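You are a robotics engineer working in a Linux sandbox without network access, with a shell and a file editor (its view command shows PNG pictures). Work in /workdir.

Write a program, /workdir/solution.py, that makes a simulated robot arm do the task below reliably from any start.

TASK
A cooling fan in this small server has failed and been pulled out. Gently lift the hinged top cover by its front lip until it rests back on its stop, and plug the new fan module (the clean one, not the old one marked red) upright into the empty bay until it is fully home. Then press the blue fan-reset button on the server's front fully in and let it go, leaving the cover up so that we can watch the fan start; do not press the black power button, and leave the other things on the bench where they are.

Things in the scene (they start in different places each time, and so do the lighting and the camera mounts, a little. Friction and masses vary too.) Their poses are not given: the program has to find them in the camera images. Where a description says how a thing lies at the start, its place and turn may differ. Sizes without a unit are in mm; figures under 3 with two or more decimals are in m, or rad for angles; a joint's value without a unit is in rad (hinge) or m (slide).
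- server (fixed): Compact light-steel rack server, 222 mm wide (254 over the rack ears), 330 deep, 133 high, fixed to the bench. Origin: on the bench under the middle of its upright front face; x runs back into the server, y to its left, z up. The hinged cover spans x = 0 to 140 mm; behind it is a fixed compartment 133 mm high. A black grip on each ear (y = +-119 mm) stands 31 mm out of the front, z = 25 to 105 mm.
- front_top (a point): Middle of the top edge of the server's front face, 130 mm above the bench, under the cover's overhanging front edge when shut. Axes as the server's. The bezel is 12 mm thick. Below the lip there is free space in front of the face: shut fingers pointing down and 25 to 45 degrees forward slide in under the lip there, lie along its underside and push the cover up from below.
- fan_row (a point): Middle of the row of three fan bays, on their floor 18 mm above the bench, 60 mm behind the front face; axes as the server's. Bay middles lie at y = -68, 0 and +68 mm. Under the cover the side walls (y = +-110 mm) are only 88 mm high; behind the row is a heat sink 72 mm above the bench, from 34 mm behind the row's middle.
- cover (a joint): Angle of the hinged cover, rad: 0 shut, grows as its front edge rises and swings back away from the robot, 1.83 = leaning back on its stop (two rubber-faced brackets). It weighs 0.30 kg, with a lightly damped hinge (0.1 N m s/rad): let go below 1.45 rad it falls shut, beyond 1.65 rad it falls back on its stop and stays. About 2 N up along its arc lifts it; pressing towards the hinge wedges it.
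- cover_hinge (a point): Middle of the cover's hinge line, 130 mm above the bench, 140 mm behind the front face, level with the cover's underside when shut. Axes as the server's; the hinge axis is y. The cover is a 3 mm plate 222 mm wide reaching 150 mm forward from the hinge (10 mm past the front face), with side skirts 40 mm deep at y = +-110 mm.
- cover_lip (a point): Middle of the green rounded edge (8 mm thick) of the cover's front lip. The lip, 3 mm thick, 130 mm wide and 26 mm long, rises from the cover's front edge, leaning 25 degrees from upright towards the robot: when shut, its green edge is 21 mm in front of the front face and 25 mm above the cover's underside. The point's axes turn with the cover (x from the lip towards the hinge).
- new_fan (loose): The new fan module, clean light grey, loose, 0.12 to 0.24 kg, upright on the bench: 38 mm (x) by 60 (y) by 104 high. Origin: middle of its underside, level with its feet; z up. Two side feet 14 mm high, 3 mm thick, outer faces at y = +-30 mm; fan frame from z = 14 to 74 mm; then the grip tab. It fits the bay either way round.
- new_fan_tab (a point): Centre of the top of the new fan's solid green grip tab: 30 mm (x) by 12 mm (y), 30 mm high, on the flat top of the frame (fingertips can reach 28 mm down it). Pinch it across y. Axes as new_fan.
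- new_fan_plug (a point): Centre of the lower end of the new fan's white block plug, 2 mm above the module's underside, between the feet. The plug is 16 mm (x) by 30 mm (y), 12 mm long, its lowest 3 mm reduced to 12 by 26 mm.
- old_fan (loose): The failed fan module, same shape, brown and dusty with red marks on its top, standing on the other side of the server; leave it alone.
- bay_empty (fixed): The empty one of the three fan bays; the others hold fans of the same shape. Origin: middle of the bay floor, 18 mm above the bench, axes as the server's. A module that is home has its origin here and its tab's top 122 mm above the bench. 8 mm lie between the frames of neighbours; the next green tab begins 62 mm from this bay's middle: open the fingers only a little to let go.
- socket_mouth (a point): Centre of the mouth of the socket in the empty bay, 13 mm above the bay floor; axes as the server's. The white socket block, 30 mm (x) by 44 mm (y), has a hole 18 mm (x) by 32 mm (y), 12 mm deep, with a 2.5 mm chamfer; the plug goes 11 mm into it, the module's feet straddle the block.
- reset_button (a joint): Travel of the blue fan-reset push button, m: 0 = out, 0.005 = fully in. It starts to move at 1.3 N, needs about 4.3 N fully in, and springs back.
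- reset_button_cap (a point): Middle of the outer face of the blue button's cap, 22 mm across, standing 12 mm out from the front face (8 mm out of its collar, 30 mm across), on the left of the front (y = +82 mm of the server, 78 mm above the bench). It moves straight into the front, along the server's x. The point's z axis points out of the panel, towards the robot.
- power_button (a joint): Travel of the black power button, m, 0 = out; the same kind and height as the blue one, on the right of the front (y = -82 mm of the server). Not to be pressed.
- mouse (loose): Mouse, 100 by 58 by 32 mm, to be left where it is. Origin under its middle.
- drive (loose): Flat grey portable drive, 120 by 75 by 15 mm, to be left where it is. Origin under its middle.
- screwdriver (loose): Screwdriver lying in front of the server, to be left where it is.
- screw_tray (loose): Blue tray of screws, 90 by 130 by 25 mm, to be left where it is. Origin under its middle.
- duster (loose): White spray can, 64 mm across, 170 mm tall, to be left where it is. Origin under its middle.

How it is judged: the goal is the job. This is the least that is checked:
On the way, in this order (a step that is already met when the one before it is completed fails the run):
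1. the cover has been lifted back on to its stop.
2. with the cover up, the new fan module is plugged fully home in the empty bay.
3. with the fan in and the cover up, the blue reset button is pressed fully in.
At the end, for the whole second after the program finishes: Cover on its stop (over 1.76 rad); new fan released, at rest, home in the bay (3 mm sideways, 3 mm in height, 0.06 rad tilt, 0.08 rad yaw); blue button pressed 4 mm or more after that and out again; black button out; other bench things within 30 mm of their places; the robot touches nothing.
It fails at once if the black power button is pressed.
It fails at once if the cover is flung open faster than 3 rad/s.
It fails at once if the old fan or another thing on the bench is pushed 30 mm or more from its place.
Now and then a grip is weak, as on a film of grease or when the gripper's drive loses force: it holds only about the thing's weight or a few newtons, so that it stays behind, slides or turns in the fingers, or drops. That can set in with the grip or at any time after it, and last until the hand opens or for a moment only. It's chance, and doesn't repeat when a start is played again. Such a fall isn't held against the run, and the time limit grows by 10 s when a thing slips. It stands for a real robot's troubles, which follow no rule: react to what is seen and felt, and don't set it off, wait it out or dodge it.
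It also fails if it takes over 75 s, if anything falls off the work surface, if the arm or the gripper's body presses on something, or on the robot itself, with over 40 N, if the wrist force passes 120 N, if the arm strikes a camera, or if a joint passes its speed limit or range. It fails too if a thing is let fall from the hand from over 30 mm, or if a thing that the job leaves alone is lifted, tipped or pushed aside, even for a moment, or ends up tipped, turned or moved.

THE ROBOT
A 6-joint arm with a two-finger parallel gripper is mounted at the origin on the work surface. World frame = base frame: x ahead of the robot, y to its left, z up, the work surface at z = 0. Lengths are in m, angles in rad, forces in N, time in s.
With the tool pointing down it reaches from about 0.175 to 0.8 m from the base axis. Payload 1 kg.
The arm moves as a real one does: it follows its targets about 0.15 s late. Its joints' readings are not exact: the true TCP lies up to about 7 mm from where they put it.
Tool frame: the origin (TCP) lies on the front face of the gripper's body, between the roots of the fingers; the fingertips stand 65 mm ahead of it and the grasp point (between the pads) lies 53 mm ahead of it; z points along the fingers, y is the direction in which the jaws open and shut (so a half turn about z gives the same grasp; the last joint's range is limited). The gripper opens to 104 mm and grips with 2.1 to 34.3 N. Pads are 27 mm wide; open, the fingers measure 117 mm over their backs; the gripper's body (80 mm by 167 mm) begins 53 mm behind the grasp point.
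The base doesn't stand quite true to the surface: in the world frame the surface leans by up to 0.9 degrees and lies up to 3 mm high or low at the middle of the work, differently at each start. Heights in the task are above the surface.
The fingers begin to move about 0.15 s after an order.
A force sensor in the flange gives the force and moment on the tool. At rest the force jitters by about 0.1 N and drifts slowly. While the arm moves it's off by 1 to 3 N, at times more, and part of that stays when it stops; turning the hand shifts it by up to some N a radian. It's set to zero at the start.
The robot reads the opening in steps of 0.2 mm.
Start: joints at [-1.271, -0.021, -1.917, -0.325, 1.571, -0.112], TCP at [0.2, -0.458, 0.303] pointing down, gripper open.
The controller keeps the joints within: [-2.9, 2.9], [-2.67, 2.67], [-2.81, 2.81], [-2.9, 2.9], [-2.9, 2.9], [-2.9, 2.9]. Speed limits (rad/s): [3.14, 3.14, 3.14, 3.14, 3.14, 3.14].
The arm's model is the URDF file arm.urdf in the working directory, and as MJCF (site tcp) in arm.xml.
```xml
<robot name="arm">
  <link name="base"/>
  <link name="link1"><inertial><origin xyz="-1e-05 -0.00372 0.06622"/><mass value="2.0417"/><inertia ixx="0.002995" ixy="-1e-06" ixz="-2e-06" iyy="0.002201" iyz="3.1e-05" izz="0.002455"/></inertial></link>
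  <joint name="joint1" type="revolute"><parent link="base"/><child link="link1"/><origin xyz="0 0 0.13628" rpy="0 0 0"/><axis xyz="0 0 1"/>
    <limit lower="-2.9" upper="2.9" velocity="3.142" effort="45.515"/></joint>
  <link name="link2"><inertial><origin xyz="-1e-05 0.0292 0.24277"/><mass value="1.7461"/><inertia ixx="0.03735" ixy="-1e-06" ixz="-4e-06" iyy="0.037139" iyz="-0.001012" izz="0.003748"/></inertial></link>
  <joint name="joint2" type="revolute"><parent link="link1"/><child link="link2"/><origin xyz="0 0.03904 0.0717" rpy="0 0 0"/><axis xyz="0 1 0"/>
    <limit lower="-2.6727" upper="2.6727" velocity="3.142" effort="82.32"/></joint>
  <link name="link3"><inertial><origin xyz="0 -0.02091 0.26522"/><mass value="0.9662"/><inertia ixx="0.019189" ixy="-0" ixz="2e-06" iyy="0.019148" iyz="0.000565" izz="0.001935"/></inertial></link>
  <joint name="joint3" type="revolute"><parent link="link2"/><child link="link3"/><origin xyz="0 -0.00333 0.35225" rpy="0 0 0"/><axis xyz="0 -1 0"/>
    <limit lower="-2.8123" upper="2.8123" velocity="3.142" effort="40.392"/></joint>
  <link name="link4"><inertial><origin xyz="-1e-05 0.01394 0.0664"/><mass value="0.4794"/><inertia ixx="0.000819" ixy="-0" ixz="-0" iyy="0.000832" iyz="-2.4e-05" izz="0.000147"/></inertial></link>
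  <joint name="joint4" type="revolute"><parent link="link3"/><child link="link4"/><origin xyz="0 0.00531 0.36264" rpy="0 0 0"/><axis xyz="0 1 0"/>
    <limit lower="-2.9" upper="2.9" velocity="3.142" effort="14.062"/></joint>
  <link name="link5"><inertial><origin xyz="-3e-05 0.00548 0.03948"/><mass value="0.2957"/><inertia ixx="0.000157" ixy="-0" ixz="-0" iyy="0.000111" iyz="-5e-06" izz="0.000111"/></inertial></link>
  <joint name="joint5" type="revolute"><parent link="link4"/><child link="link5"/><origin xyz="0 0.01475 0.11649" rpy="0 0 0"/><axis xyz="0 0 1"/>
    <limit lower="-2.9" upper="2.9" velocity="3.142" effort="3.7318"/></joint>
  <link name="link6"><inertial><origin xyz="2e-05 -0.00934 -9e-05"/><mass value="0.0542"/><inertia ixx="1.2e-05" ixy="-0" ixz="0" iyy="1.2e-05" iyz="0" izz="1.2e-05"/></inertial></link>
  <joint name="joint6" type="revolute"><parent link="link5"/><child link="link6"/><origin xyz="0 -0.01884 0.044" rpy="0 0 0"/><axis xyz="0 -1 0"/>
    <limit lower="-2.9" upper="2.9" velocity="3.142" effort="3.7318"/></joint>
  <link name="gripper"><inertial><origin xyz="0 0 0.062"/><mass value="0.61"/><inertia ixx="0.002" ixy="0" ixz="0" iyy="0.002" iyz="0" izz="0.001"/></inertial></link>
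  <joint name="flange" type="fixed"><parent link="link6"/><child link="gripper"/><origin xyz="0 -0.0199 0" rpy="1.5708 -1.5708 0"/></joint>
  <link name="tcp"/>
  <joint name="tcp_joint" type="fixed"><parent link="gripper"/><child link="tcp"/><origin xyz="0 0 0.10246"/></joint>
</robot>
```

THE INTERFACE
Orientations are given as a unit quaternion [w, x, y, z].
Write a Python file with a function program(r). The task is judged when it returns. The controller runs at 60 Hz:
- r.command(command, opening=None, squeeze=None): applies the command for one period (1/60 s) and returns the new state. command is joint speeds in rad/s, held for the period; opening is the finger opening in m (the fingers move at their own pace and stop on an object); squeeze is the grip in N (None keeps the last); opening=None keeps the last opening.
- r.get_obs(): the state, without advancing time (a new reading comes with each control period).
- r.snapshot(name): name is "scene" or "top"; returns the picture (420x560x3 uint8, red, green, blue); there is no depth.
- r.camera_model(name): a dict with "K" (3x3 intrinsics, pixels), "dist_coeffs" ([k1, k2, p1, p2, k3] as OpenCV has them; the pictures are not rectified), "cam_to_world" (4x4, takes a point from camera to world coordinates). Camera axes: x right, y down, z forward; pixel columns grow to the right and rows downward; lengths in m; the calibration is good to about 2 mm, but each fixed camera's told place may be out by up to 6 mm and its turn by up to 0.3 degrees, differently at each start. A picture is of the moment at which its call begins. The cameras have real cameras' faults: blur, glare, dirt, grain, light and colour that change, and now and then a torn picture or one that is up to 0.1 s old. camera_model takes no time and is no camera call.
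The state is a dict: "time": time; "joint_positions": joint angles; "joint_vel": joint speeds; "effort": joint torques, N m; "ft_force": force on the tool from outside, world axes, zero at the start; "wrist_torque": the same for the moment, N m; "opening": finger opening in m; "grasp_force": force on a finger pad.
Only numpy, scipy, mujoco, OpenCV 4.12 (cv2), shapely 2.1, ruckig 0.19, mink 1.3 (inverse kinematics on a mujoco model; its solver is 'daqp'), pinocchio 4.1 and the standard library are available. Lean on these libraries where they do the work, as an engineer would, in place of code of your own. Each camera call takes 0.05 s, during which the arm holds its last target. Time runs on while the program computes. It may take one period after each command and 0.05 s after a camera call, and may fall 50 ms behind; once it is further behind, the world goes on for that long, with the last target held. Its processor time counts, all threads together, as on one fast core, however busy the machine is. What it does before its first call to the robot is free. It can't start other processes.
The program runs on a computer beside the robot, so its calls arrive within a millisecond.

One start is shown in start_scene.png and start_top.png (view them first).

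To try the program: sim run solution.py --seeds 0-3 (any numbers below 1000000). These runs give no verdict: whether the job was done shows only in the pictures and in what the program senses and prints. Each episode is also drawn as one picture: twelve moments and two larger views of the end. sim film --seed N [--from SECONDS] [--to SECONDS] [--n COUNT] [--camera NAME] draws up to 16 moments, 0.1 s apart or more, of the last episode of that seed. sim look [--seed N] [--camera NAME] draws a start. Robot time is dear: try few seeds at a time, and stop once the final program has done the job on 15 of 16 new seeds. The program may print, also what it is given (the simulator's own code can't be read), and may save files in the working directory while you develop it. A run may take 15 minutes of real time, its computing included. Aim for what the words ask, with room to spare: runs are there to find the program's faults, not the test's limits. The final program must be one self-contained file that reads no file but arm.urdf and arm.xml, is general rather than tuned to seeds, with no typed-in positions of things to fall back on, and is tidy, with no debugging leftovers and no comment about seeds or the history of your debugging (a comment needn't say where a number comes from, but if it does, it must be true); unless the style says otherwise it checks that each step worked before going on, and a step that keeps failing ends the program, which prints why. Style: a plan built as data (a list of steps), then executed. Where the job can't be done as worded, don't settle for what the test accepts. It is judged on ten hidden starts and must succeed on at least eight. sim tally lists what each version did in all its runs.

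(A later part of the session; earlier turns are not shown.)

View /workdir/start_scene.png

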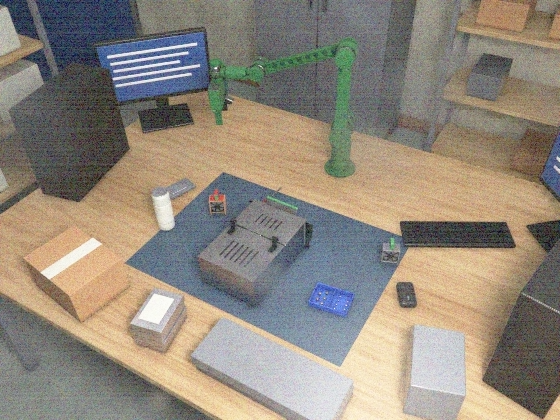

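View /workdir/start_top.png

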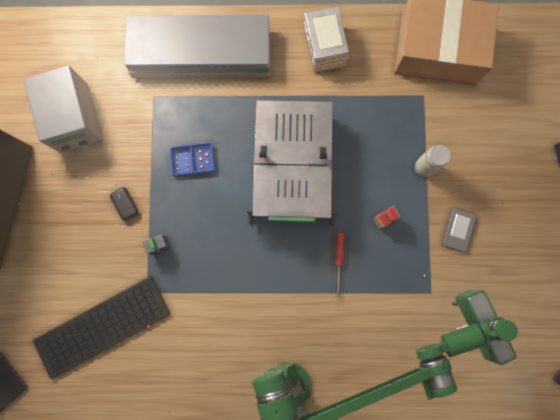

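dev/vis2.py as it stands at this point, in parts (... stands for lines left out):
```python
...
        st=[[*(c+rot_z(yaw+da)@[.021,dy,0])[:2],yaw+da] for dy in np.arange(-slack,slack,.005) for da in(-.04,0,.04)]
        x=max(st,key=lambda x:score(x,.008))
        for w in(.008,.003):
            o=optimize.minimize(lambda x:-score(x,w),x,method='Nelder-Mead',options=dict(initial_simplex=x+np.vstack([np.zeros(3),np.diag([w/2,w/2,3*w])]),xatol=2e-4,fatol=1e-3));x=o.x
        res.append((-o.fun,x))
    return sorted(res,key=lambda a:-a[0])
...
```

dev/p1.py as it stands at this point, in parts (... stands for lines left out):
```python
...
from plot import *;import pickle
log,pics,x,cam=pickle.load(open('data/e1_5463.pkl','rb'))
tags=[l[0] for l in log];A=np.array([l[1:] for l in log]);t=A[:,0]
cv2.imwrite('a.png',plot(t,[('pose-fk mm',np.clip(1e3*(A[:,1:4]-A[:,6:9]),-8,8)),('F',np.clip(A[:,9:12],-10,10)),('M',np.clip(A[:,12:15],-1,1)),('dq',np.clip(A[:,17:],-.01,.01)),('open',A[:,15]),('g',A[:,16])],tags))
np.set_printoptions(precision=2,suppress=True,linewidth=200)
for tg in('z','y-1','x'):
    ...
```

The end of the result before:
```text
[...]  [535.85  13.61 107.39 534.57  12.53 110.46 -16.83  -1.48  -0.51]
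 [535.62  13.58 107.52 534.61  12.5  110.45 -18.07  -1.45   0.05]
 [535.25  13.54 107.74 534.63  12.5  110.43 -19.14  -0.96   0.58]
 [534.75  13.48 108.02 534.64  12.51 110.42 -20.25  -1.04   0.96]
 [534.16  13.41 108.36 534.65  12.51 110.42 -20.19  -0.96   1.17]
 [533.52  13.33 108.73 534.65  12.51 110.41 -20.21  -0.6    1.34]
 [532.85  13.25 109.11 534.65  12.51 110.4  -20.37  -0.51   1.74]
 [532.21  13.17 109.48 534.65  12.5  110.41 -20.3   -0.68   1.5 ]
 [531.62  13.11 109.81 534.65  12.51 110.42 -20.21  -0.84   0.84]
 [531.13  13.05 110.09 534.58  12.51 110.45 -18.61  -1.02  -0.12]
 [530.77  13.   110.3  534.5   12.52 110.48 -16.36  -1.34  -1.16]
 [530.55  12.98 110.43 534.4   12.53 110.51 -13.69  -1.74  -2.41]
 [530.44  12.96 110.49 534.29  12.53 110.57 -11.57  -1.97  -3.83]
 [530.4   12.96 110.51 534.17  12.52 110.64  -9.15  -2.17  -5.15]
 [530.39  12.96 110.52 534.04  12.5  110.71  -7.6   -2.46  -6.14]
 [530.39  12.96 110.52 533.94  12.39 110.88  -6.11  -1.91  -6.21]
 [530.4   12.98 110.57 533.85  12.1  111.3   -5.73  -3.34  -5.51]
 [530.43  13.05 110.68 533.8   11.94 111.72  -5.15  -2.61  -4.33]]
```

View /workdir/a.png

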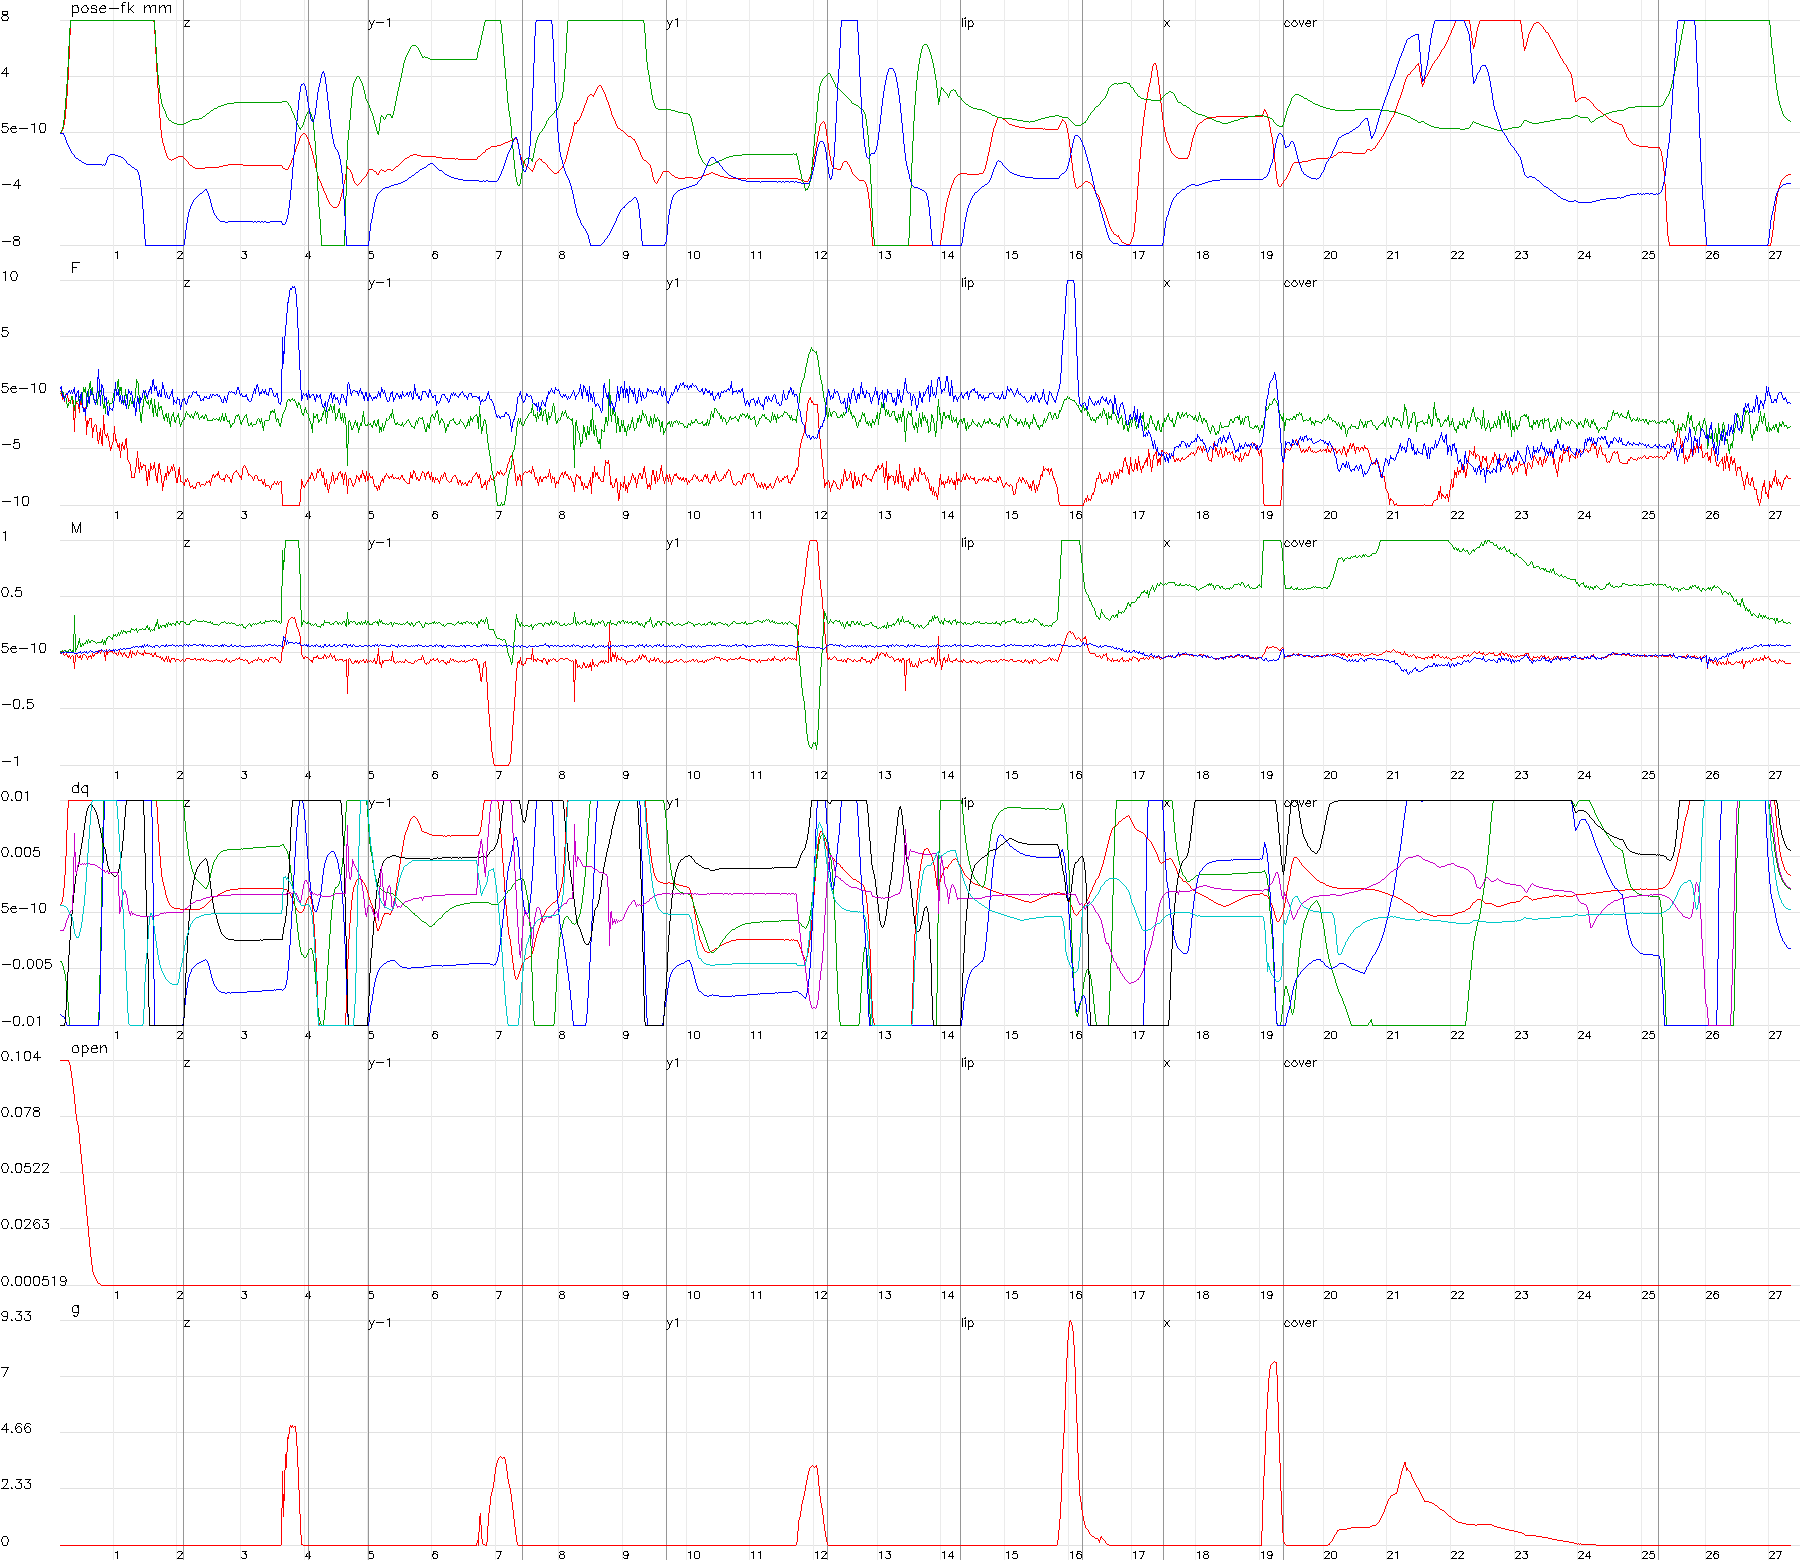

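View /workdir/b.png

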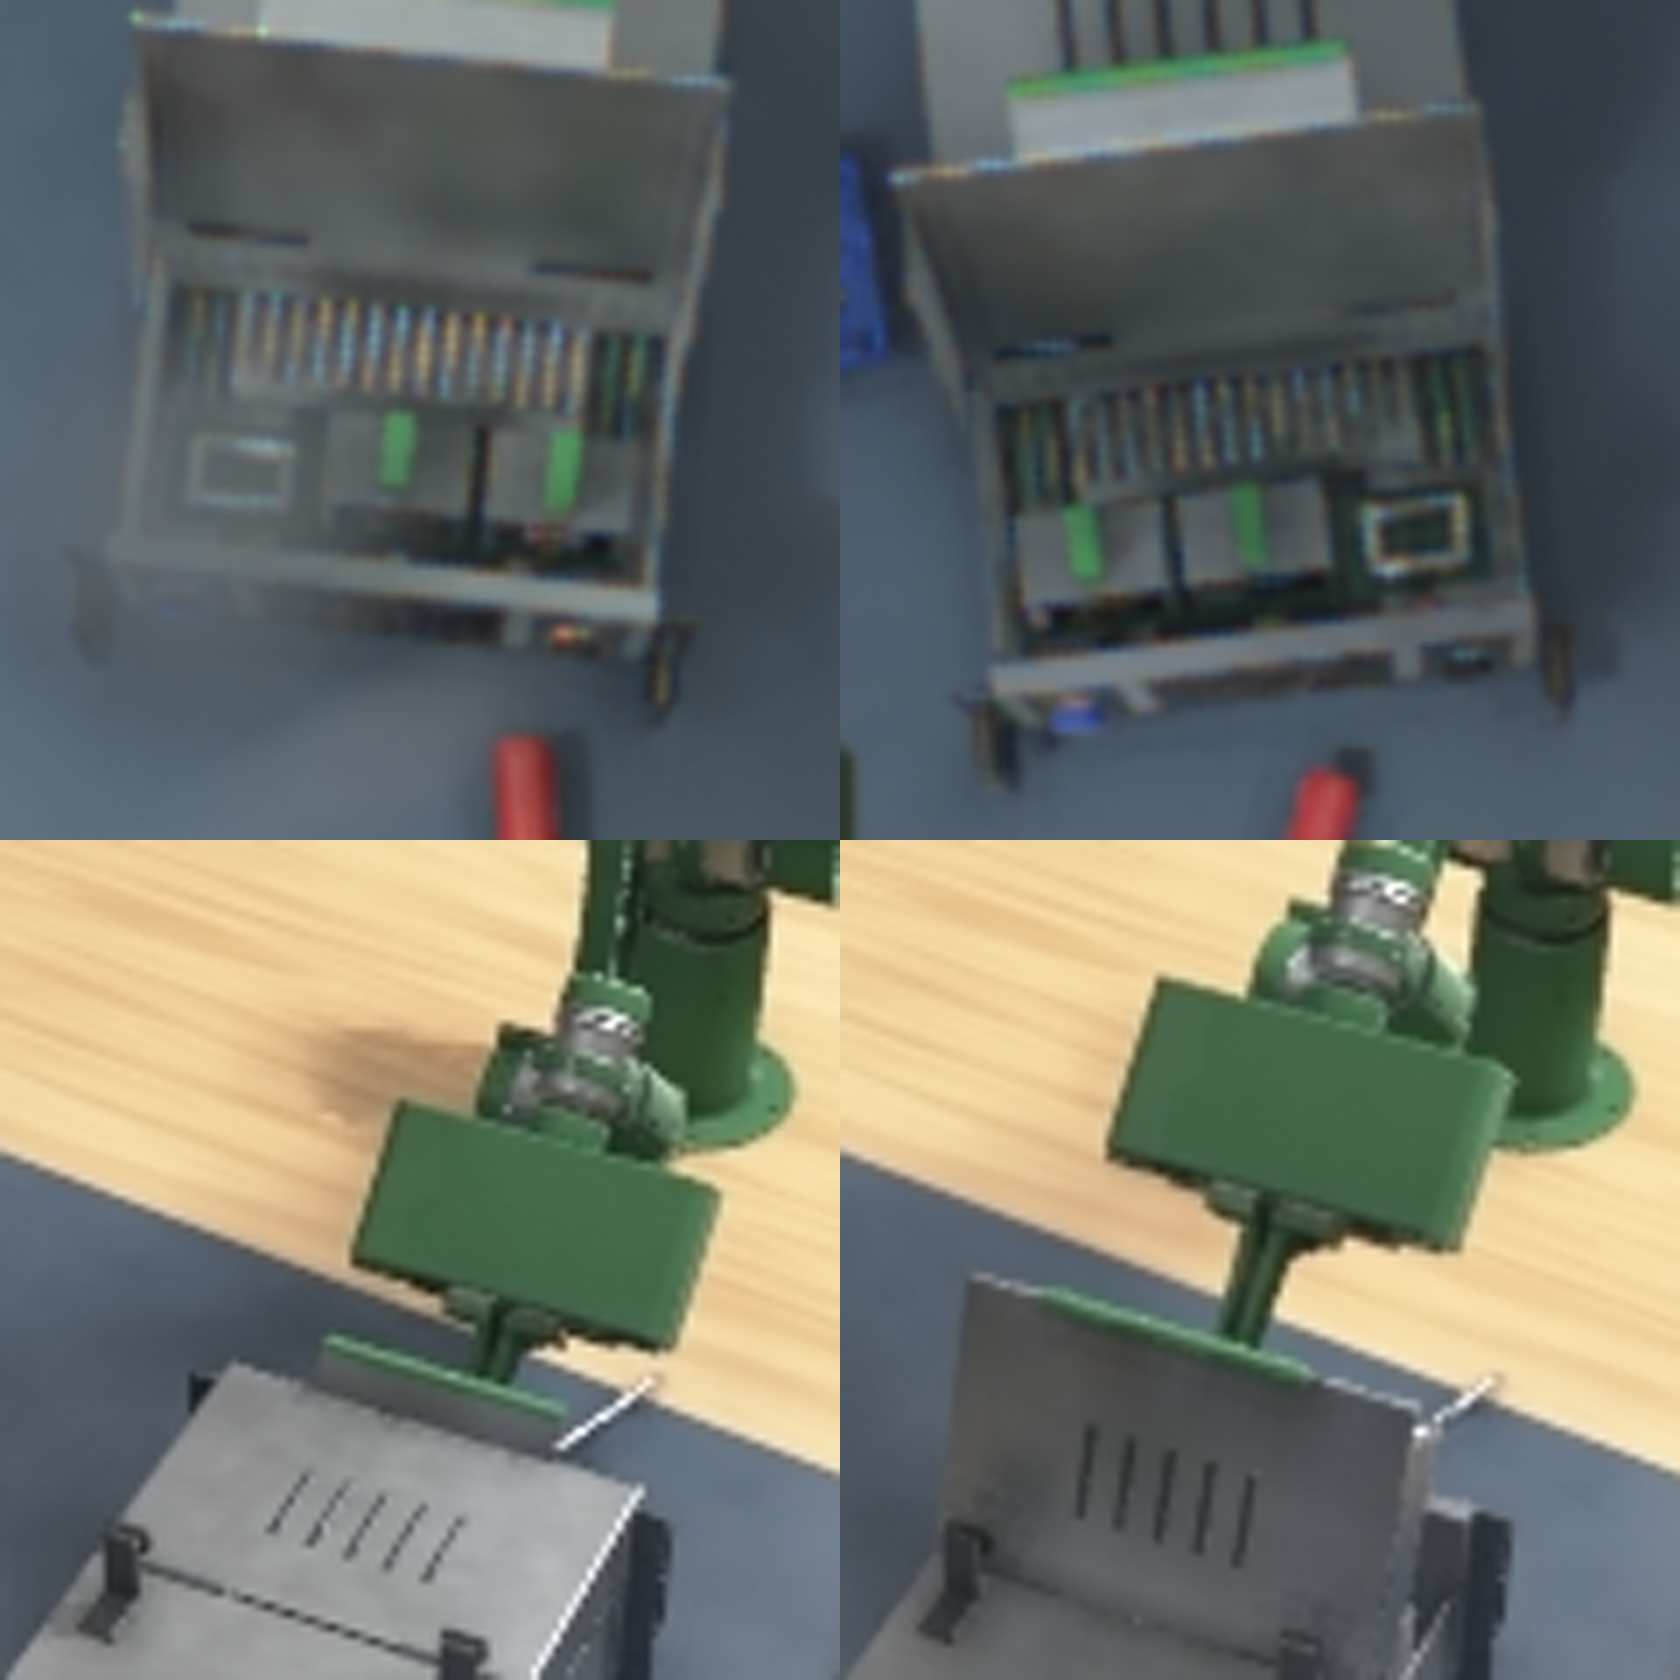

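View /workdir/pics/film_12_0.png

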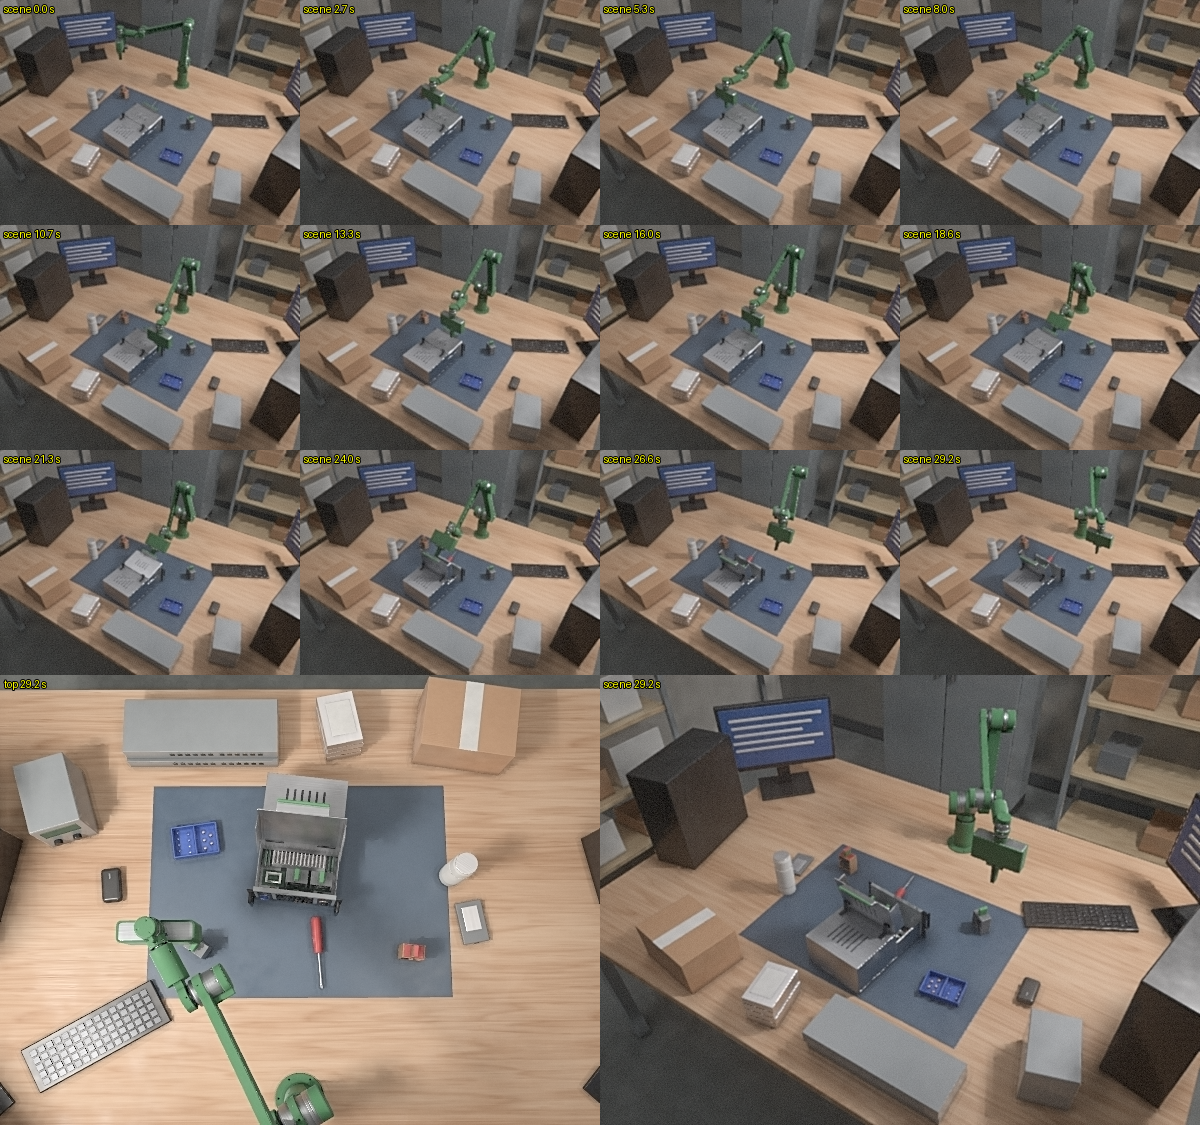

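```bash
cd /workdir; cat > solution.py <<'E'
"""Replace a server's fan: lift the cover, plug in the new module, press the reset button.

The top camera finds things to within a centimetre or two. Three light touches on the server then
measure how far the camera and the arm disagree, and every later move is corrected by that.
Lengths are in m, angles in rad, forces in N.
"""
import itertools
from collections import Counter, deque, namedtuple

import cv2
import mink
import mujoco
import numpy as np
import ruckig
from scipy import ndimage, optimize
from scipy.special import expit

# Arm and gripper
DT = 1 / 60
LAG_TICKS = 8                # the joints follow their targets this many periods late
TIP = 0.065                  # TCP to fingertips
FLANGE_TO_TIP = 0.167
PAD_HALF_WIDTH = 0.0135
SHUT_HALF_THICKNESS = 0.0073
FIRM, LOOSE = 34.0, 2.5      # grips
PARK = np.array([0.25, 0.0, 0.29, 0.0, 0.0])   # near the base, out of the top camera's way
TRAVEL_HEIGHT = 0.23         # fingertips pass over everything but the raised cover
UP = np.array([0.0, 0.0, 1.0])

# Server, in its own frame
HALF_WIDTH, DEPTH, HEIGHT = 0.111, 0.330, 0.133
HINGE = np.array([0.140, 0.0, 0.130])
COVER_LENGTH, COVER_STOP = 0.150, 1.83
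LIP_FROM_HINGE = np.linspace((-0.161, -0.06, 0.025), (-0.161, 0.06, 0.025), 20)
BAY_X, BAY_YS, BAY_FLOOR = 0.060, (-0.068, 0.0, 0.068), 0.018
BUTTON_Y, BUTTON_Z, BUTTON_OUT, BUTTON_IN = 0.082, 0.078, -0.012, -0.007

# Fan module, in its own frame
FRAME_TOP, TAB_TOP, TAB_THICKNESS = 0.074, 0.104, 0.012
TIP_GAP = 0.001              # between the fingertips and the frame's top while the tab is held
CARRY_HEIGHT = 0.148         # of the module's underside, to clear the bezel and the other tabs


class StepFailed(Exception):
    """A step did not have its effect; the message says what was seen or felt."""


def require(condition, why):
    if not condition:
        raise StepFailed(why)


# ---------------------------------------------------------------------------- geometry

def rot_y(angle):
    c, s = np.cos(angle), np.sin(angle)
    return np.array([[c, 0, s], [0, 1, 0], [-s, 0, c]])


def rot_z(angle):
    c, s = np.cos(angle), np.sin(angle)
    return np.array([[c, -s, 0], [s, c, 0], [0, 0, 1]])


def box_corners(low, high):
    return np.array(list(itertools.product(*zip(low, high))))


def tool_rotation(yaw, tilt):
    """Jaws level, fingers pointing down and by `tilt` forward along the heading `yaw`."""
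    return rot_z(yaw) @ rot_y(-tilt) @ np.diag([1, -1, -1])


class Frame:
    """A level frame on the bench."""

    def __init__(self, origin, yaw):
        self.origin, self.yaw, self.axes = np.array(origin, float), yaw, rot_z(yaw)

    def to_world(self, points):
        return np.asarray(points) @ self.axes.T + self.origin

    def to_local(self, points):
        return (np.asarray(points) - self.origin) @ self.axes

    def shifted(self, offset):
        return Frame(self.origin + offset, self.yaw)

    def pose(self, x, y, z, tilt=0.0):
        """Hand pose (x, y, z, yaw, tilt) with the middle of the fingertips at a local point."""
        return np.r_[self.to_world([x, y, z]), self.yaw, tilt]

    def edge_pose(self, x, y, z, tilt):
        """Hand pose with the fingertips' forward edge at a local point."""
        return self.pose(x - PAD_HALF_WIDTH * np.cos(tilt), y, z - PAD_HALF_WIDTH * np.sin(tilt), tilt)


# ---------------------------------------------------------------------------- vision

Blob = namedtuple("Blob", "centre width length heading")


class View:
    """A camera's picture with its calibration; the median of several rides out grain and tears."""

    def __init__(self, robot, name, shots=5):
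        model = robot.camera_model(name)
        self.K = np.array(model["K"], float)
        self.distortion = np.array(model["dist_coeffs"], float)
        to_world = np.array(model["cam_to_world"], float)
        self.axes, self.eye = to_world[:3, :3], to_world[:3, 3]
        image = np.median([robot.snapshot(name) for _ in range(shots)], axis=0)
        self.image = cv2.GaussianBlur(image.astype(np.float32), (0, 0), 0.7)
        red, green, blue = cv2.split(self.image)
        self.green = (green - np.maximum(red, blue)) / (green + 20)

    def project(self, points):
        local = (np.reshape(points, (-1, 3)) - self.eye) @ self.axes
        return cv2.projectPoints(local, np.zeros(3), np.zeros(3), self.K, self.distortion)[0][:, 0]

    def on_plane(self, pixels, height):
        flat = cv2.undistortPoints(np.reshape(pixels, (-1, 1, 2)).astype(float), self.K, self.distortion)
        rays = np.c_[flat[:, 0], np.ones(len(flat))] @ self.axes.T
        return self.eye + rays * (height - self.eye[2]) / rays[:, 2:]

    def sample(self, channel, points):
        return ndimage.map_coordinates(channel, self.project(points).T[::-1], order=1, mode="nearest")

    def green_blobs(self, height):
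        """Green patches, measured as if they lay level at this height."""
        labels = ndimage.label(self.green > 0.11, np.ones((3, 3)))[0]
        for rows, columns in ndimage.value_indices(labels, ignore_value=0).values():
            if len(rows) >= 12:
                points = self.on_plane(np.c_[columns, rows], height)
                spread, directions = np.linalg.eigh(np.cov(points[:, :2].T))
                yield Blob(points.mean(0), *np.sqrt(12 * np.abs(spread)),
                           np.arctan2(directions[1, 1], directions[0, 1]))

    def silhouette(self, corners, pixels):
        """How far each pixel is covered by the convex body with these corners."""
        outline = self.project(corners)
        outline = outline[cv2.convexHull(outline.astype(np.float32), returnPoints=False)[:, 0]]
        along = np.roll(outline, -1, axis=0) - outline
        inward = np.c_[-along[:, 1], along[:, 0]] / np.linalg.norm(along, axis=1, keepdims=True)
        return expit((pixels @ inward.T - (outline * inward).sum(1)).min(1) / 0.55)


def facing_away(heading, reference=0.0):
    """Of the two directions along a line, the one nearer to the reference."""
    return reference + (heading - reference + np.pi / 2) % np.pi - np.pi / 2


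def lip_points(angle):
    return HINGE + LIP_FROM_HINGE @ rot_y(angle).T


def see_server(view):
    """Fit the outline of the shut server's top, starting from each patch that could be its lip."""
    edges = [((0, HALF_WIDTH), (DEPTH, HALF_WIDTH), (0, 1), 30),
             ((0, -HALF_WIDTH), (DEPTH, -HALF_WIDTH), (0, 1), 30),
             ((DEPTH, -0.1), (DEPTH, 0.1), (1, 0), 50)]
    outline = np.vstack([np.linspace((*a, HEIGHT), (*b, HEIGHT), n) for a, b, _, n in edges])
    across = np.vstack([np.tile((*normal, 0), (n, 1)) for _, _, normal, n in edges])
    channels = cv2.split(np.sqrt(view.image))
    lip = lip_points(0)

    def misfit(x, reach):
        frame = Frame((x[0], x[1], 0), x[2])
        sides = frame.to_world(np.vstack([outline + reach * across, outline - reach * across]))
        colours = np.array([view.sample(c, sides) for c in channels]).reshape(3, 2, -1)
        contrast = np.linalg.norm(colours[:, 0] - colours[:, 1], axis=0)
        return -np.mean(contrast / (contrast + 4)) - np.mean(view.sample(view.green, frame.to_world(lip)))

    fits = []
    for blob in view.green_blobs(lip[0, 2]):
        if blob.width > 0.02 or not 0.045 < blob.length < 0.16:
            continue
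        yaw = facing_away(blob.heading + np.pi / 2)
        slack = max(0.13 - blob.length, 0) / 2 + 0.006      # glare can hide part of the lip
        x = min((np.r_[(blob.centre + rot_z(turn) @ (-lip[0, 0], side, 0))[:2], turn]
                 for side in np.arange(-slack, slack, 0.005) for turn in yaw + np.array([-0.04, 0, 0.04])),
                key=lambda start: misfit(start, 0.008))
        for reach in (0.008, 0.003):
            simplex = x + reach * np.vstack([np.zeros(3), np.diag([0.5, 0.5, 3])])
            fit = optimize.minimize(misfit, x, args=(reach,), method="Nelder-Mead",
                                    options=dict(initial_simplex=simplex, xatol=2e-4, fatol=1e-3))
            x = fit.x
        fits.append(fit)
    best = min(fits, key=lambda fit: fit.fun, default=None)
    require(best is not None and best.fun < -0.35, "no shut server with a green lip in sight")
    return Frame((*best.x[:2], 0), best.x[2])


def see_cover_angle(view, server):
    """The cover angle at which the green lip shows best."""
    angles = np.arange(-0.1, 2.1, 0.01)
    green = [view.sample(view.green, server.to_world(lip_points(a))).mean() for a in angles]
    require(max(green) > 0.08, "the cover's lip is not in sight")
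    return angles[np.argmax(green)]


def see_tabs(view, server):
    """How green it is, bay by bay, where the tab of a module that is home would be."""
    top = BAY_FLOOR + TAB_TOP
    return np.array([view.sample(view.green, server.to_world(
        np.linspace((BAY_X - 0.01, y, top), (BAY_X + 0.01, y, top), 8))).mean() for y in BAY_YS])


FAN_BODY = box_corners((-0.019, -0.030, 0.014), (0.019, 0.030, FRAME_TOP))
FAN_TAB = box_corners((-0.015, -0.006, 0.084), (0.015, 0.006, TAB_TOP))


def fit_fan(view, blob):
    """Fit the silhouettes of tab and frame to the picture's hues, which shadows hardly change."""
    pixels = np.mgrid[-17:18, -17:18].reshape(2, -1).T + view.project(blob.centre - 0.02 * UP).round().astype(int)
    pixels = np.clip(pixels, 0, np.array(view.green.shape[::-1]) - 1)
    hue = view.image[pixels[:, 1], pixels[:, 0]]
    hue = 100 * (hue - hue.mean(1, keepdims=True)) / (hue.sum(1, keepdims=True) + 30)

    def residual(x):
        frame = Frame((x[0], x[1], 0), x[2])
        tab = view.silhouette(frame.to_world(FAN_TAB), pixels)
        body = view.silhouette(frame.to_world(FAN_BODY), pixels) * (1 - tab)
        layers = np.c_[tab, body, 1 - tab - body]
        return (layers @ np.linalg.lstsq(layers, hue, rcond=None)[0] - hue).ravel()

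    fit = optimize.least_squares(residual, [*blob.centre[:2], blob.heading], x_scale=[0.003, 0.003, 0.1],
                                 loss="soft_l1", f_scale=2, max_nfev=20, xtol=1e-4, ftol=1e-4)
    return Frame((*fit.x[:2], 0), facing_away(fit.x[2]))


def see_fan(view, server):
    def beside_server(point):
        x, y, _ = server.to_local(point)
        return (abs(y) > HALF_WIDTH + 0.015 or x < -0.04) and 0.33 < np.hypot(*point[:2]) < 0.75 and point[0] > 0.3
    tabs = [b for b in view.green_blobs(0.098) if 0.009 < b.width < 0.03 and 0.02 < b.length < 0.05 and beside_server(b.centre)]
    require(tabs, "the new fan's green tab is not in sight")
    return fit_fan(view, max(tabs, key=lambda b: b.width * b.length))


# ---------------------------------------------------------------------------- arm

class Arm:
    """Moves the fingertips through poses (x, y, z, yaw, tilt), as the joint readings measure them."""

    def __init__(self, robot):
        model = mujoco.MjModel.from_xml_path("arm.xml")
        self.wanted, self.measured = mink.Configuration(model), mink.Configuration(model)
        self.task = mink.FrameTask("tcp", "site", position_cost=1.0, orientation_cost=0.3)
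        self.limits = [mink.ConfigurationLimit(model, min_distance_from_limits=0.05),
                       mink.VelocityLimit(model, {f"joint{i}": 2.2 for i in range(1, 7)})]
        self.planner = ruckig.Ruckig(5, DT)
        self.robot, self.state = robot, robot.get_obs()
        self.wanted.update(np.array(self.state["joint_positions"]))
        self.recent_joints = deque([self.wanted.q], maxlen=LAG_TICKS)
        self.recent_wrench = deque(maxlen=10)
        self.no_load = np.zeros(6)
        heading = self.wanted.get_transform_frame_to_world("tcp", "site").rotation().as_matrix()[:, 0]
        self.pose = np.r_[self.tip(), np.arctan2(heading[1], heading[0]), 0.0]
        self.velocity, self.acceleration = np.zeros(5), np.zeros(5)
        self.opening = self.squeeze = None

    def tip(self):
        self.measured.update(np.array(self.state["joint_positions"]))
        return self.measured.get_transform_frame_to_world("tcp", "site").apply(TIP * UP)

    def load(self):
        """Force and moment on the hand since it was last tared."""
        return np.mean([self.recent_wrench[-1], self.recent_wrench[-2]], axis=0) - self.no_load

    def tick(self, pose, trim=True):
        """One control period. Trimming removes sag and stiction; it must be off in contact."""
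        self.pose = np.array(pose)
        rotation = tool_rotation(*self.pose[3:])
        self.task.set_target(mink.SE3.from_rotation_and_translation(
            mink.SO3.from_matrix(rotation), self.pose[:3] - TIP * rotation[:, 2]))
        speeds = mink.solve_ik(self.wanted, [self.task], DT, "daqp", damping=1e-7, limits=self.limits)
        self.wanted.integrate_inplace(speeds, DT)
        due = self.recent_joints[0]
        self.recent_joints.append(self.wanted.q)
        if trim and np.abs(self.wanted.q - due).max() < 0.025:
            speeds = speeds + np.clip(2.5 * (due - self.state["joint_positions"]), -0.03, 0.03)
        self.state = self.robot.command(speeds, opening=self.opening, squeeze=self.squeeze)
        self.recent_wrench.append(np.r_[self.state["ft_force"], self.state["wrist_torque"]])

    def hold(self, seconds, trim=True):
        self.velocity, self.acceleration = np.zeros(5), np.zeros(5)
        for _ in range(round(seconds / DT)):
            self.tick(self.pose, trim)

    def tare(self, seconds=0.35):
        self.hold(seconds)
        self.no_load = np.mean(self.recent_wrench, axis=0)

    def fingers(self, opening, squeeze=FIRM):
        self.opening, self.squeeze = opening, squeeze

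    def move(self, goal, speed=0.45, blend=0.0, until=None, trim=True):
        """Go straight to a pose, or to within `blend` of it without stopping.

        Returns True if the condition `until` cut the move short.
        """
        now, following = ruckig.InputParameter(5), ruckig.OutputParameter(5)
        now.current_position, now.target_position = self.pose, goal
        now.current_velocity, now.current_acceleration = self.velocity, self.acceleration
        now.max_velocity = [speed] * 3 + [1.4, 1.0]
        now.max_acceleration = [1.0] * 3 + [4.0, 3.0]
        now.max_jerk = [8.0] * 3 + [30.0, 20.0]
        now.synchronization = ruckig.Synchronization.Phase
        while True:
            result = self.planner.update(now, following)
            following.pass_to_input(now)
            self.velocity, self.acceleration = following.new_velocity, following.new_acceleration
            self.tick(following.new_position, trim)
            if until is not None and until():
                self.velocity, self.acceleration = np.zeros(5), np.zeros(5)
                return True
            if result != ruckig.Result.Working or np.linalg.norm(self.pose[:3] - goal[:3]) < blend:
                return False

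    def shift(self, offset, **options):
        return self.move(self.pose + np.r_[offset, 0, 0], **options)

    def rise(self, height, blend=0.03, **options):
        return self.shift(UP * max(height - self.pose[2], 0), blend=blend, **options)

    def touch(self, direction, distance, back=0.003):
        """Feel forward with empty fingers and back off. Returns where the tips stopped, or None."""
        def felt():
            force = -self.load()[:3] @ direction
            return force > 7 or (force > 2 and self.state["grasp_force"] > 1)

        self.tare()
        if not self.shift(direction * distance, speed=0.02, until=felt):
            return None
        contact = self.tip()
        self.shift(direction * ((contact - self.pose[:3]) @ direction - back), speed=0.08, trim=False)
        return contact

    def push(self, direction, force, distance, speed=0.015, yield_lever=None, until=None):
        """Advance until a steady `force` resists. Returns False if nothing does within `distance`.

        With `yield_lever`, the distance from the wrist down to the contact, the hand also gives way
        sideways. The side force is read from the wrist's moment, which is far the cleaner signal.
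        """
        start, steady = self.pose[:3] @ direction, deque(maxlen=18)
        for _ in range(round((distance / speed + 3) / DT)):
            load = self.load()
            resistance = -load[:3] @ direction
            velocity = direction * np.clip(speed * (1 - resistance / force), -speed, speed)
            if yield_lever:
                side = np.array([-load[4], load[3], 0]) / yield_lever
                velocity += np.clip(0.002 * (side - np.clip(side, -0.4, 0.4)), -0.008, 0.008)
            self.tick(self.pose + np.r_[velocity * DT, 0, 0], trim=False)
            steady.append(self.tip() @ direction if resistance > 0.75 * force else np.nan)
            if len(steady) == steady.maxlen and np.ptp(steady) < 0.0003:
                return True
            if self.pose[:3] @ direction - start > distance or (until is not None and until()):
                break
        return False


# ---------------------------------------------------------------------------- the job

class Job:
    """The steps of the plan, and what they have found out so far."""

    def __init__(self, robot):
        self.robot, self.arm = robot, Arm(robot)
        self.seen_server = None      # where the camera has the server
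        self.server = None           # where the arm has it
        self.fan = self.bay_y = None

    def look(self):
        """Get out of the top camera's way and take a picture."""
        self.arm.rise(TRAVEL_HEIGHT)
        self.arm.move(PARK)
        self.arm.hold(0.1)
        return View(self.robot, "top")

    def fan_lost(self):
        return self.arm.state["opening"] < TAB_THICKNESS / 2

    def find_server(self):
        self.seen_server = see_server(View(self.robot, "top"))

    def feel_server(self):
        """Touch the server's top, its right side and its front."""
        arm = self.arm

        def correct(axis, sign, expected, what):
            direction = self.server.axes[:, axis]
            contact = arm.touch(sign * direction, 0.05)
            require(contact is not None, f"did not feel the server's {what}")
            error = (contact - expected[:3]) @ direction
            require(abs(error) < 0.025, f"felt the server's {what} too far from where it was seen")
            self.server = self.server.shifted(error * direction)

        self.server = self.seen_server
        arm.fingers(0.0)
        arm.rise(TRAVEL_HEIGHT)
        arm.move(self.server.pose(BAY_X, -0.075, TRAVEL_HEIGHT), blend=0.05)
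        arm.move(self.server.pose(BAY_X, -0.075, HEIGHT + 0.02))
        correct(2, -1, self.server.pose(0, 0, HEIGHT), "top")

        side = -HALF_WIDTH - SHUT_HALF_THICKNESS
        arm.rise(self.server.origin[2] + HEIGHT + 0.015, blend=0.008)
        arm.move(self.server.pose(BAY_X, side - 0.025, HEIGHT + 0.015), blend=0.005)
        arm.move(self.server.pose(BAY_X, side - 0.025, HEIGHT - 0.012))
        correct(1, 1, self.server.pose(0, side, 0), "side")

        arm.move(self.server.pose(BAY_X, side - 0.008, 0.19), blend=0.02)
        arm.move(self.server.pose(-0.08, -0.03, 0.19, LIFT_TILT / 2), blend=0.025)
        arm.move(self.server.edge_pose(-0.06, 0, 0.125, LIFT_TILT), blend=0.015)
        arm.move(self.server.edge_pose(-0.024, 0, 0.113, LIFT_TILT))
        correct(0, 1, self.server.edge_pose(0, 0, 0, LIFT_TILT), "front")

    def cover_pose(self, angle):
        """Hand pose that props the cover at this angle, the fingertips just under the lip's root.

        The fingers go deeper only once the cover is well up: earlier, their drag would wedge it.
        """
        depth = np.interp(angle, (0.0, 0.6, 1.3), (0.0115, 0.0100, 0.0160))
        slope = max(angle, np.pi / 2 - LIFT_TILT)
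        point = HINGE + rot_y(angle) @ (-COVER_LENGTH, 0, 0) + rot_y(slope) @ (depth, 0, 0)
        return self.server.edge_pose(*point, LIFT_TILT)

    def lift_cover(self):
        arm = self.arm
        if np.linalg.norm(arm.pose - self.cover_pose(0)) > 0.05:
            arm.move(self.server.edge_pose(-0.06, 0, 0.125, LIFT_TILT), blend=0.015)
        first, last, seconds = -0.04, COVER_STOP - 0.06, 4.5
        arm.move(self.cover_pose(first), speed=0.08)
        arm.tare(0.25)
        jammed = False
        for s in np.linspace(0, 1, round(seconds / DT)):
            arm.tick(self.cover_pose(first + (last - first) * (s - 0.8 * np.sin(2 * np.pi * s) / (2 * np.pi))), trim=False)
            if np.linalg.norm(arm.load()[:3]) > 20:
                jammed = s < 0.9
                break
        arm.hold(0.3, trim=False)
        arm.shift(self.server.axes @ (-0.07, 0, 0.02), blend=0.04)
        view = self.look()
        require(not jammed, "the cover jammed")
        self.view = view
        angle = see_cover_angle(view, self.seen_server)
        require(angle > COVER_STOP - 0.12, f"the cover stands at {angle:.2f} rad, not on its stop")

    def find_bay(self):
        green = see_tabs(self.look(), self.seen_server)
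        least, second = np.sort(green)[:2]
        require(second > 0.08 and least < 0.5 * second, "cannot tell which bay is empty")
        self.bay_y = BAY_YS[np.argmin(green)]

    def find_fan(self):
        self.fan = see_fan(self.look(), self.seen_server).shifted(self.server.origin - self.seen_server.origin)

    def grip_fan(self):
        """Lower the fingers astride the tab until they feel the frame, then pinch."""
        arm = self.arm
        arm.fingers(0.036)
        arm.move(self.fan.pose(0, 0, TRAVEL_HEIGHT), blend=0.04)
        arm.move(self.fan.pose(0, 0, TAB_TOP + 0.015))
        contact = arm.touch(-UP, 0.06, back=TIP_GAP)
        require(contact is not None and abs(self.fan.to_local(contact)[2] - FRAME_TOP) < 0.013,
                "the fingers did not come down on the fan's frame")
        arm.hold(0.1, trim=False)
        arm.fingers(0.0)
        arm.hold(0.6, trim=False)
        require(abs(arm.state["opening"] - TAB_THICKNESS) < 0.003, "the tab is not between the fingers")

    def carry_fan(self):
        arm = self.arm
        height = CARRY_HEIGHT + FRAME_TOP
        lost = (arm.rise(self.server.origin[2] + height, blend=0.015, speed=0.3, until=self.fan_lost)
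                or arm.move(self.server.pose(BAY_X, self.bay_y, height), speed=0.35, until=self.fan_lost)
                or arm.move(self.server.pose(BAY_X, self.bay_y, BAY_FLOOR + FRAME_TOP + 0.04), speed=0.2, until=self.fan_lost))
        require(not lost, "the fan slipped out of the fingers")

    def plug_fan(self):
        arm = self.arm
        home = BAY_FLOOR + FRAME_TOP

        def proud():
            return self.server.to_local(arm.tip())[2] - home

        arm.tare(0.5)
        for dx, dy in SOCKET_SEARCH:
            arm.move(self.server.pose(BAY_X + dx, self.bay_y + dy, home + 0.018), speed=0.03, until=lambda: arm.load()[2] > 5)
            arm.push(-UP, 14, 0.05, yield_lever=FLANGE_TO_TIP + FRAME_TOP)
            print('firm', proud(), self.server.to_local(arm.tip()))
            arm.fingers(0.0, LOOSE)
            arm.push(-UP, 18, 0.04, yield_lever=FLANGE_TO_TIP + FRAME_TOP)
            print('loose', proud(), self.server.to_local(arm.tip()))
            if proud() < 0.002:
                break
            arm.fingers(0.0)
            arm.hold(0.3, trim=False)
            arm.rise(self.server.origin[2] + home + 0.018, blend=0, trim=False)
        require(proud() < 0.002, "the plug does not go into the socket")
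        arm.shift(0.004 * UP, speed=0.03, trim=False)
        arm.fingers(0.03)
        arm.hold(0.5, trim=False)
        arm.rise(0.19, speed=0.2)

    def press_button(self):
        arm = self.arm
        arm.fingers(0.0)
        arm.rise(0.19)
        arm.move(self.server.edge_pose(-0.06, BUTTON_Y, 0.19, PRESS_TILT), blend=0.03)
        arm.move(self.server.edge_pose(-0.035, BUTTON_Y, BUTTON_Z, PRESS_TILT), blend=0.01)
        arm.move(self.server.edge_pose(BUTTON_OUT - 0.005, BUTTON_Y, BUTTON_Z, PRESS_TILT))
        arm.tare()
        stopped = arm.push(self.server.axes[:, 0], 10, 0.02)
        depth = self.server.to_local(arm.tip())[0] + PAD_HALF_WIDTH * np.cos(PRESS_TILT)
        print('button', stopped, depth)
        arm.shift(-0.04 * self.server.axes[:, 0], speed=0.1, blend=0.01, trim=False)
        require(stopped and abs(depth - BUTTON_IN) < 0.002, "the button did not go fully in")

    def check_result(self):
        view = self.look()
        require(see_cover_angle(view, self.seen_server) > COVER_STOP - 0.12, "the cover is off its stop")
        require(see_tabs(view, self.seen_server).min() > 0.08, "a bay is still empty")


LIFT_TILT, PRESS_TILT = np.radians(45), np.radians(35)
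SOCKET_SEARCH = [(0, 0), (0.006, 0), (-0.006, 0), (0, 0.004), (0, -0.004)]

Step = namedtuple("Step", "name action tries retry_from", defaults=(None,))

PLAN = [
    Step("find the server", Job.find_server, 4),
    Step("feel the server", Job.feel_server, 2),
    Step("lift the cover", Job.lift_cover, 3),
    Step("find the empty bay", Job.find_bay, 3),
    Step("find the new fan", Job.find_fan, 3),
    Step("grip the fan", Job.grip_fan, 3, "find the new fan"),
    Step("carry the fan", Job.carry_fan, 3, "find the new fan"),
    Step("plug the fan in", Job.plug_fan, 1),
    Step("press the reset button", Job.press_button, 3),
    Step("check the result", Job.check_result, 2),
]


def program(r):
    job, failures = Job(r), Counter()
    names = [step.name for step in PLAN]
    index = 0
    while index < len(PLAN):
        step = PLAN[index]
        try:
            step.action(job)
        except StepFailed as why:
            failures[step.name] += 1
            print(f"{job.arm.state['time']:5.1f} s  could not {step.name}: {why}")
            if failures[step.name] >= step.tries:
                print(f"Giving up: could not {step.name} in {step.tries} tries.")
                return
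            index = names.index(step.retry_from or step.name)
        else:
            print(f"{job.arm.state['time']:5.1f} s  done: {step.name}")
            index += 1
E
cat > dev/harness.py <<'E'

# ---- development harness: logging only
import pickle, os, traceback
_LOG=[];_TAG=[''];_VIEWS=[];_JOB=[]
_tick=Arm.tick
def _t(self,pose,trim=True):
    _tick(self,pose,trim);o=self.state
    _LOG.append((_TAG[0],o['time'],*self.pose,*self.tip(),*self.load_safe(),o['opening'],o['grasp_force'],*o['joint_positions']))
Arm.load_safe=lambda s:s.recent_wrench[-1]-s.no_load
Arm.tick=_t
_vi=View.__init__
def _v(self,robot,name,*a,**k):
    _vi(self,robot,name,*a,**k);_VIEWS.append((_TAG[0],name,robot.camera_model(name),self.image.astype(np.float16)))
View.__init__=_v
def _wrap(s):
    def f(job):
        _TAG[0]=s.action.__name__;_JOB[:]=[job];return s.action(job)
    return s._replace(action=f)
PLAN=[_wrap(s) for s in PLAN]
_program=program
def program(r):
    np.set_printoptions(precision=4,suppress=True)
    key='%04d'%(r.camera_model('top')['cam_to_world'][0][3]*1e4)
    print('key',key)
    try:_program(r)
    except Exception:print(traceback.format_exc())
    finally:
        j=_JOB[0];fr=lambda f:None if f is None else np.r_[f.origin,f.yaw]
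        print('seen',fr(j.seen_server),'felt',fr(j.server),'fan',fr(j.fan),'bay',j.bay_y)
        pickle.dump(dict(log=_LOG,views=_VIEWS,seen=fr(j.seen_server),server=fr(j.server)),open('/workdir/data/r%s.pkl'%key,'wb'))
E
cat > dev/run.sh <<'E'
cd /workdir; cat solution.py $2 dev/harness.py > dev/t.py; sim run dev/t.py --seeds $1
E
cat > dev/p.py <<'E'
import sys;sys.path.insert(0,'dev')
from plot import *;import pickle
d=pickle.load(open('data/r%s.pkl'%sys.argv[1],'rb'));log=d['log']
if len(sys.argv)>2:log=[l for l in log if float(sys.argv[2])<l[1]<float(sys.argv[3])]
tags=[l[0] for l in log];A=np.array([l[1:] for l in log]);t=A[:,0]
s=d['server'];c,n=np.cos(s[3]),np.sin(s[3]);L=(A[:,6:9]-s[:3])@np.array([[c,-n,0],[n,c,0],[0,0,1]])*1e3
cv2.imwrite('a.png',plot(t,[('tip xy',L[:,:2]),('tip z',L[:,2]),('pose-fk mm',np.clip(1e3*(A[:,1:4]-A[:,6:9]),-8,8)),('F',A[:,9:12]),('M',A[:,12:15]),('open',np.minimum(A[:,15],.04)*1e3),('g',A[:,16])],tags,H=200))
E
bash dev/run.sh 0-1
```

```text
seed 0: ran (39.6 s, 0.15 s of it while the program computed)
  peaks (forces smoothed over 0.04 s; joint_speed as a share of its limit): {'wrist_N': 17.35, 'joint_speed': 0.71}
  printed:
    key 3103
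      0.0 s  done: find the server
     11.1 s  done: feel the server
     18.1 s  done: lift the cover
     18.5 s  done: find the empty bay
     18.9 s  done: find the new fan
     24.4 s  done: grip the fan
     27.0 s  done: carry the fan
    firm 0.0012002920832800412 [0.0604 0.0684 0.0932]
    loose 0.001068307749774594 [0.0602 0.0683 0.0931]
     32.2 s  done: plug the fan in
    button True -0.006277520376200366
     36.0 s  done: press the reset button
     38.0 s  done: check the result
    seen [ 0.5463  0.0126  0.     -0.1189] felt [ 0.5432  0.0074  0.0049 -0.1189] fan [ 0.4136  0.2792  0.0049 -0.5753] bay 0.068
seed 1: ran (47.27 s, 0.17 s of it while the program computed)
  peaks (forces smoothed over 0.04 s; joint_speed as a share of its limit): {'wrist_N': 18.25, 'joint_speed': 0.71}
  printed:
    key 3126
      0.0 s  done: find the server
     11.3 s  done: feel the server
     18.3 s  done: lift the cover
     18.7 s  done: find the empty bay
     19.1 s  done: find the new fan
     24.8 s  done: grip the fan
     27.6 s  done: carry the fan
    firm 0.00774209358779368 [ 0.061  -0.0679  0.0997]
    loose 0.00762120084943127 [ 0.0606 -0.0678  0.0996]
    firm 0.01074531487755398 [ 0.0693 -0.0693  0.1027]
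    loose 0.01072966156024821 [ 0.0694 -0.0693  0.1027]
    firm 0.007641984897577642 [ 0.0568 -0.0683  0.0996]
    loose 0.007749330931932585 [ 0.0586 -0.0683  0.0997]
    firm 0.010950636903656136 [ 0.0628 -0.0633  0.103 ]
    loose 0.010591963411401395 [ 0.0642 -0.0633  0.1026]
    firm 0.01064070504740719 [ 0.0637 -0.0719  0.1026]
    loose 0.010673510341184023 [ 0.064  -0.0719  0.1027]
     45.9 s  could not plug the fan in: the plug does not go into the socket
    Giving up: could not plug the fan in in 1 tries.
    seen [0.487  0.0983 0.     0.1072] felt [0.4947 0.0844 0.0022 0.1072] fan [ 0.404   0.3315  0.0022 -0.2218] bay -0.068
seed 0 drawn, picture: /workdir/pics/film_14_0.png
seed 1 drawn, picture: /workdir/pics/film_14_1.png
2 run
```

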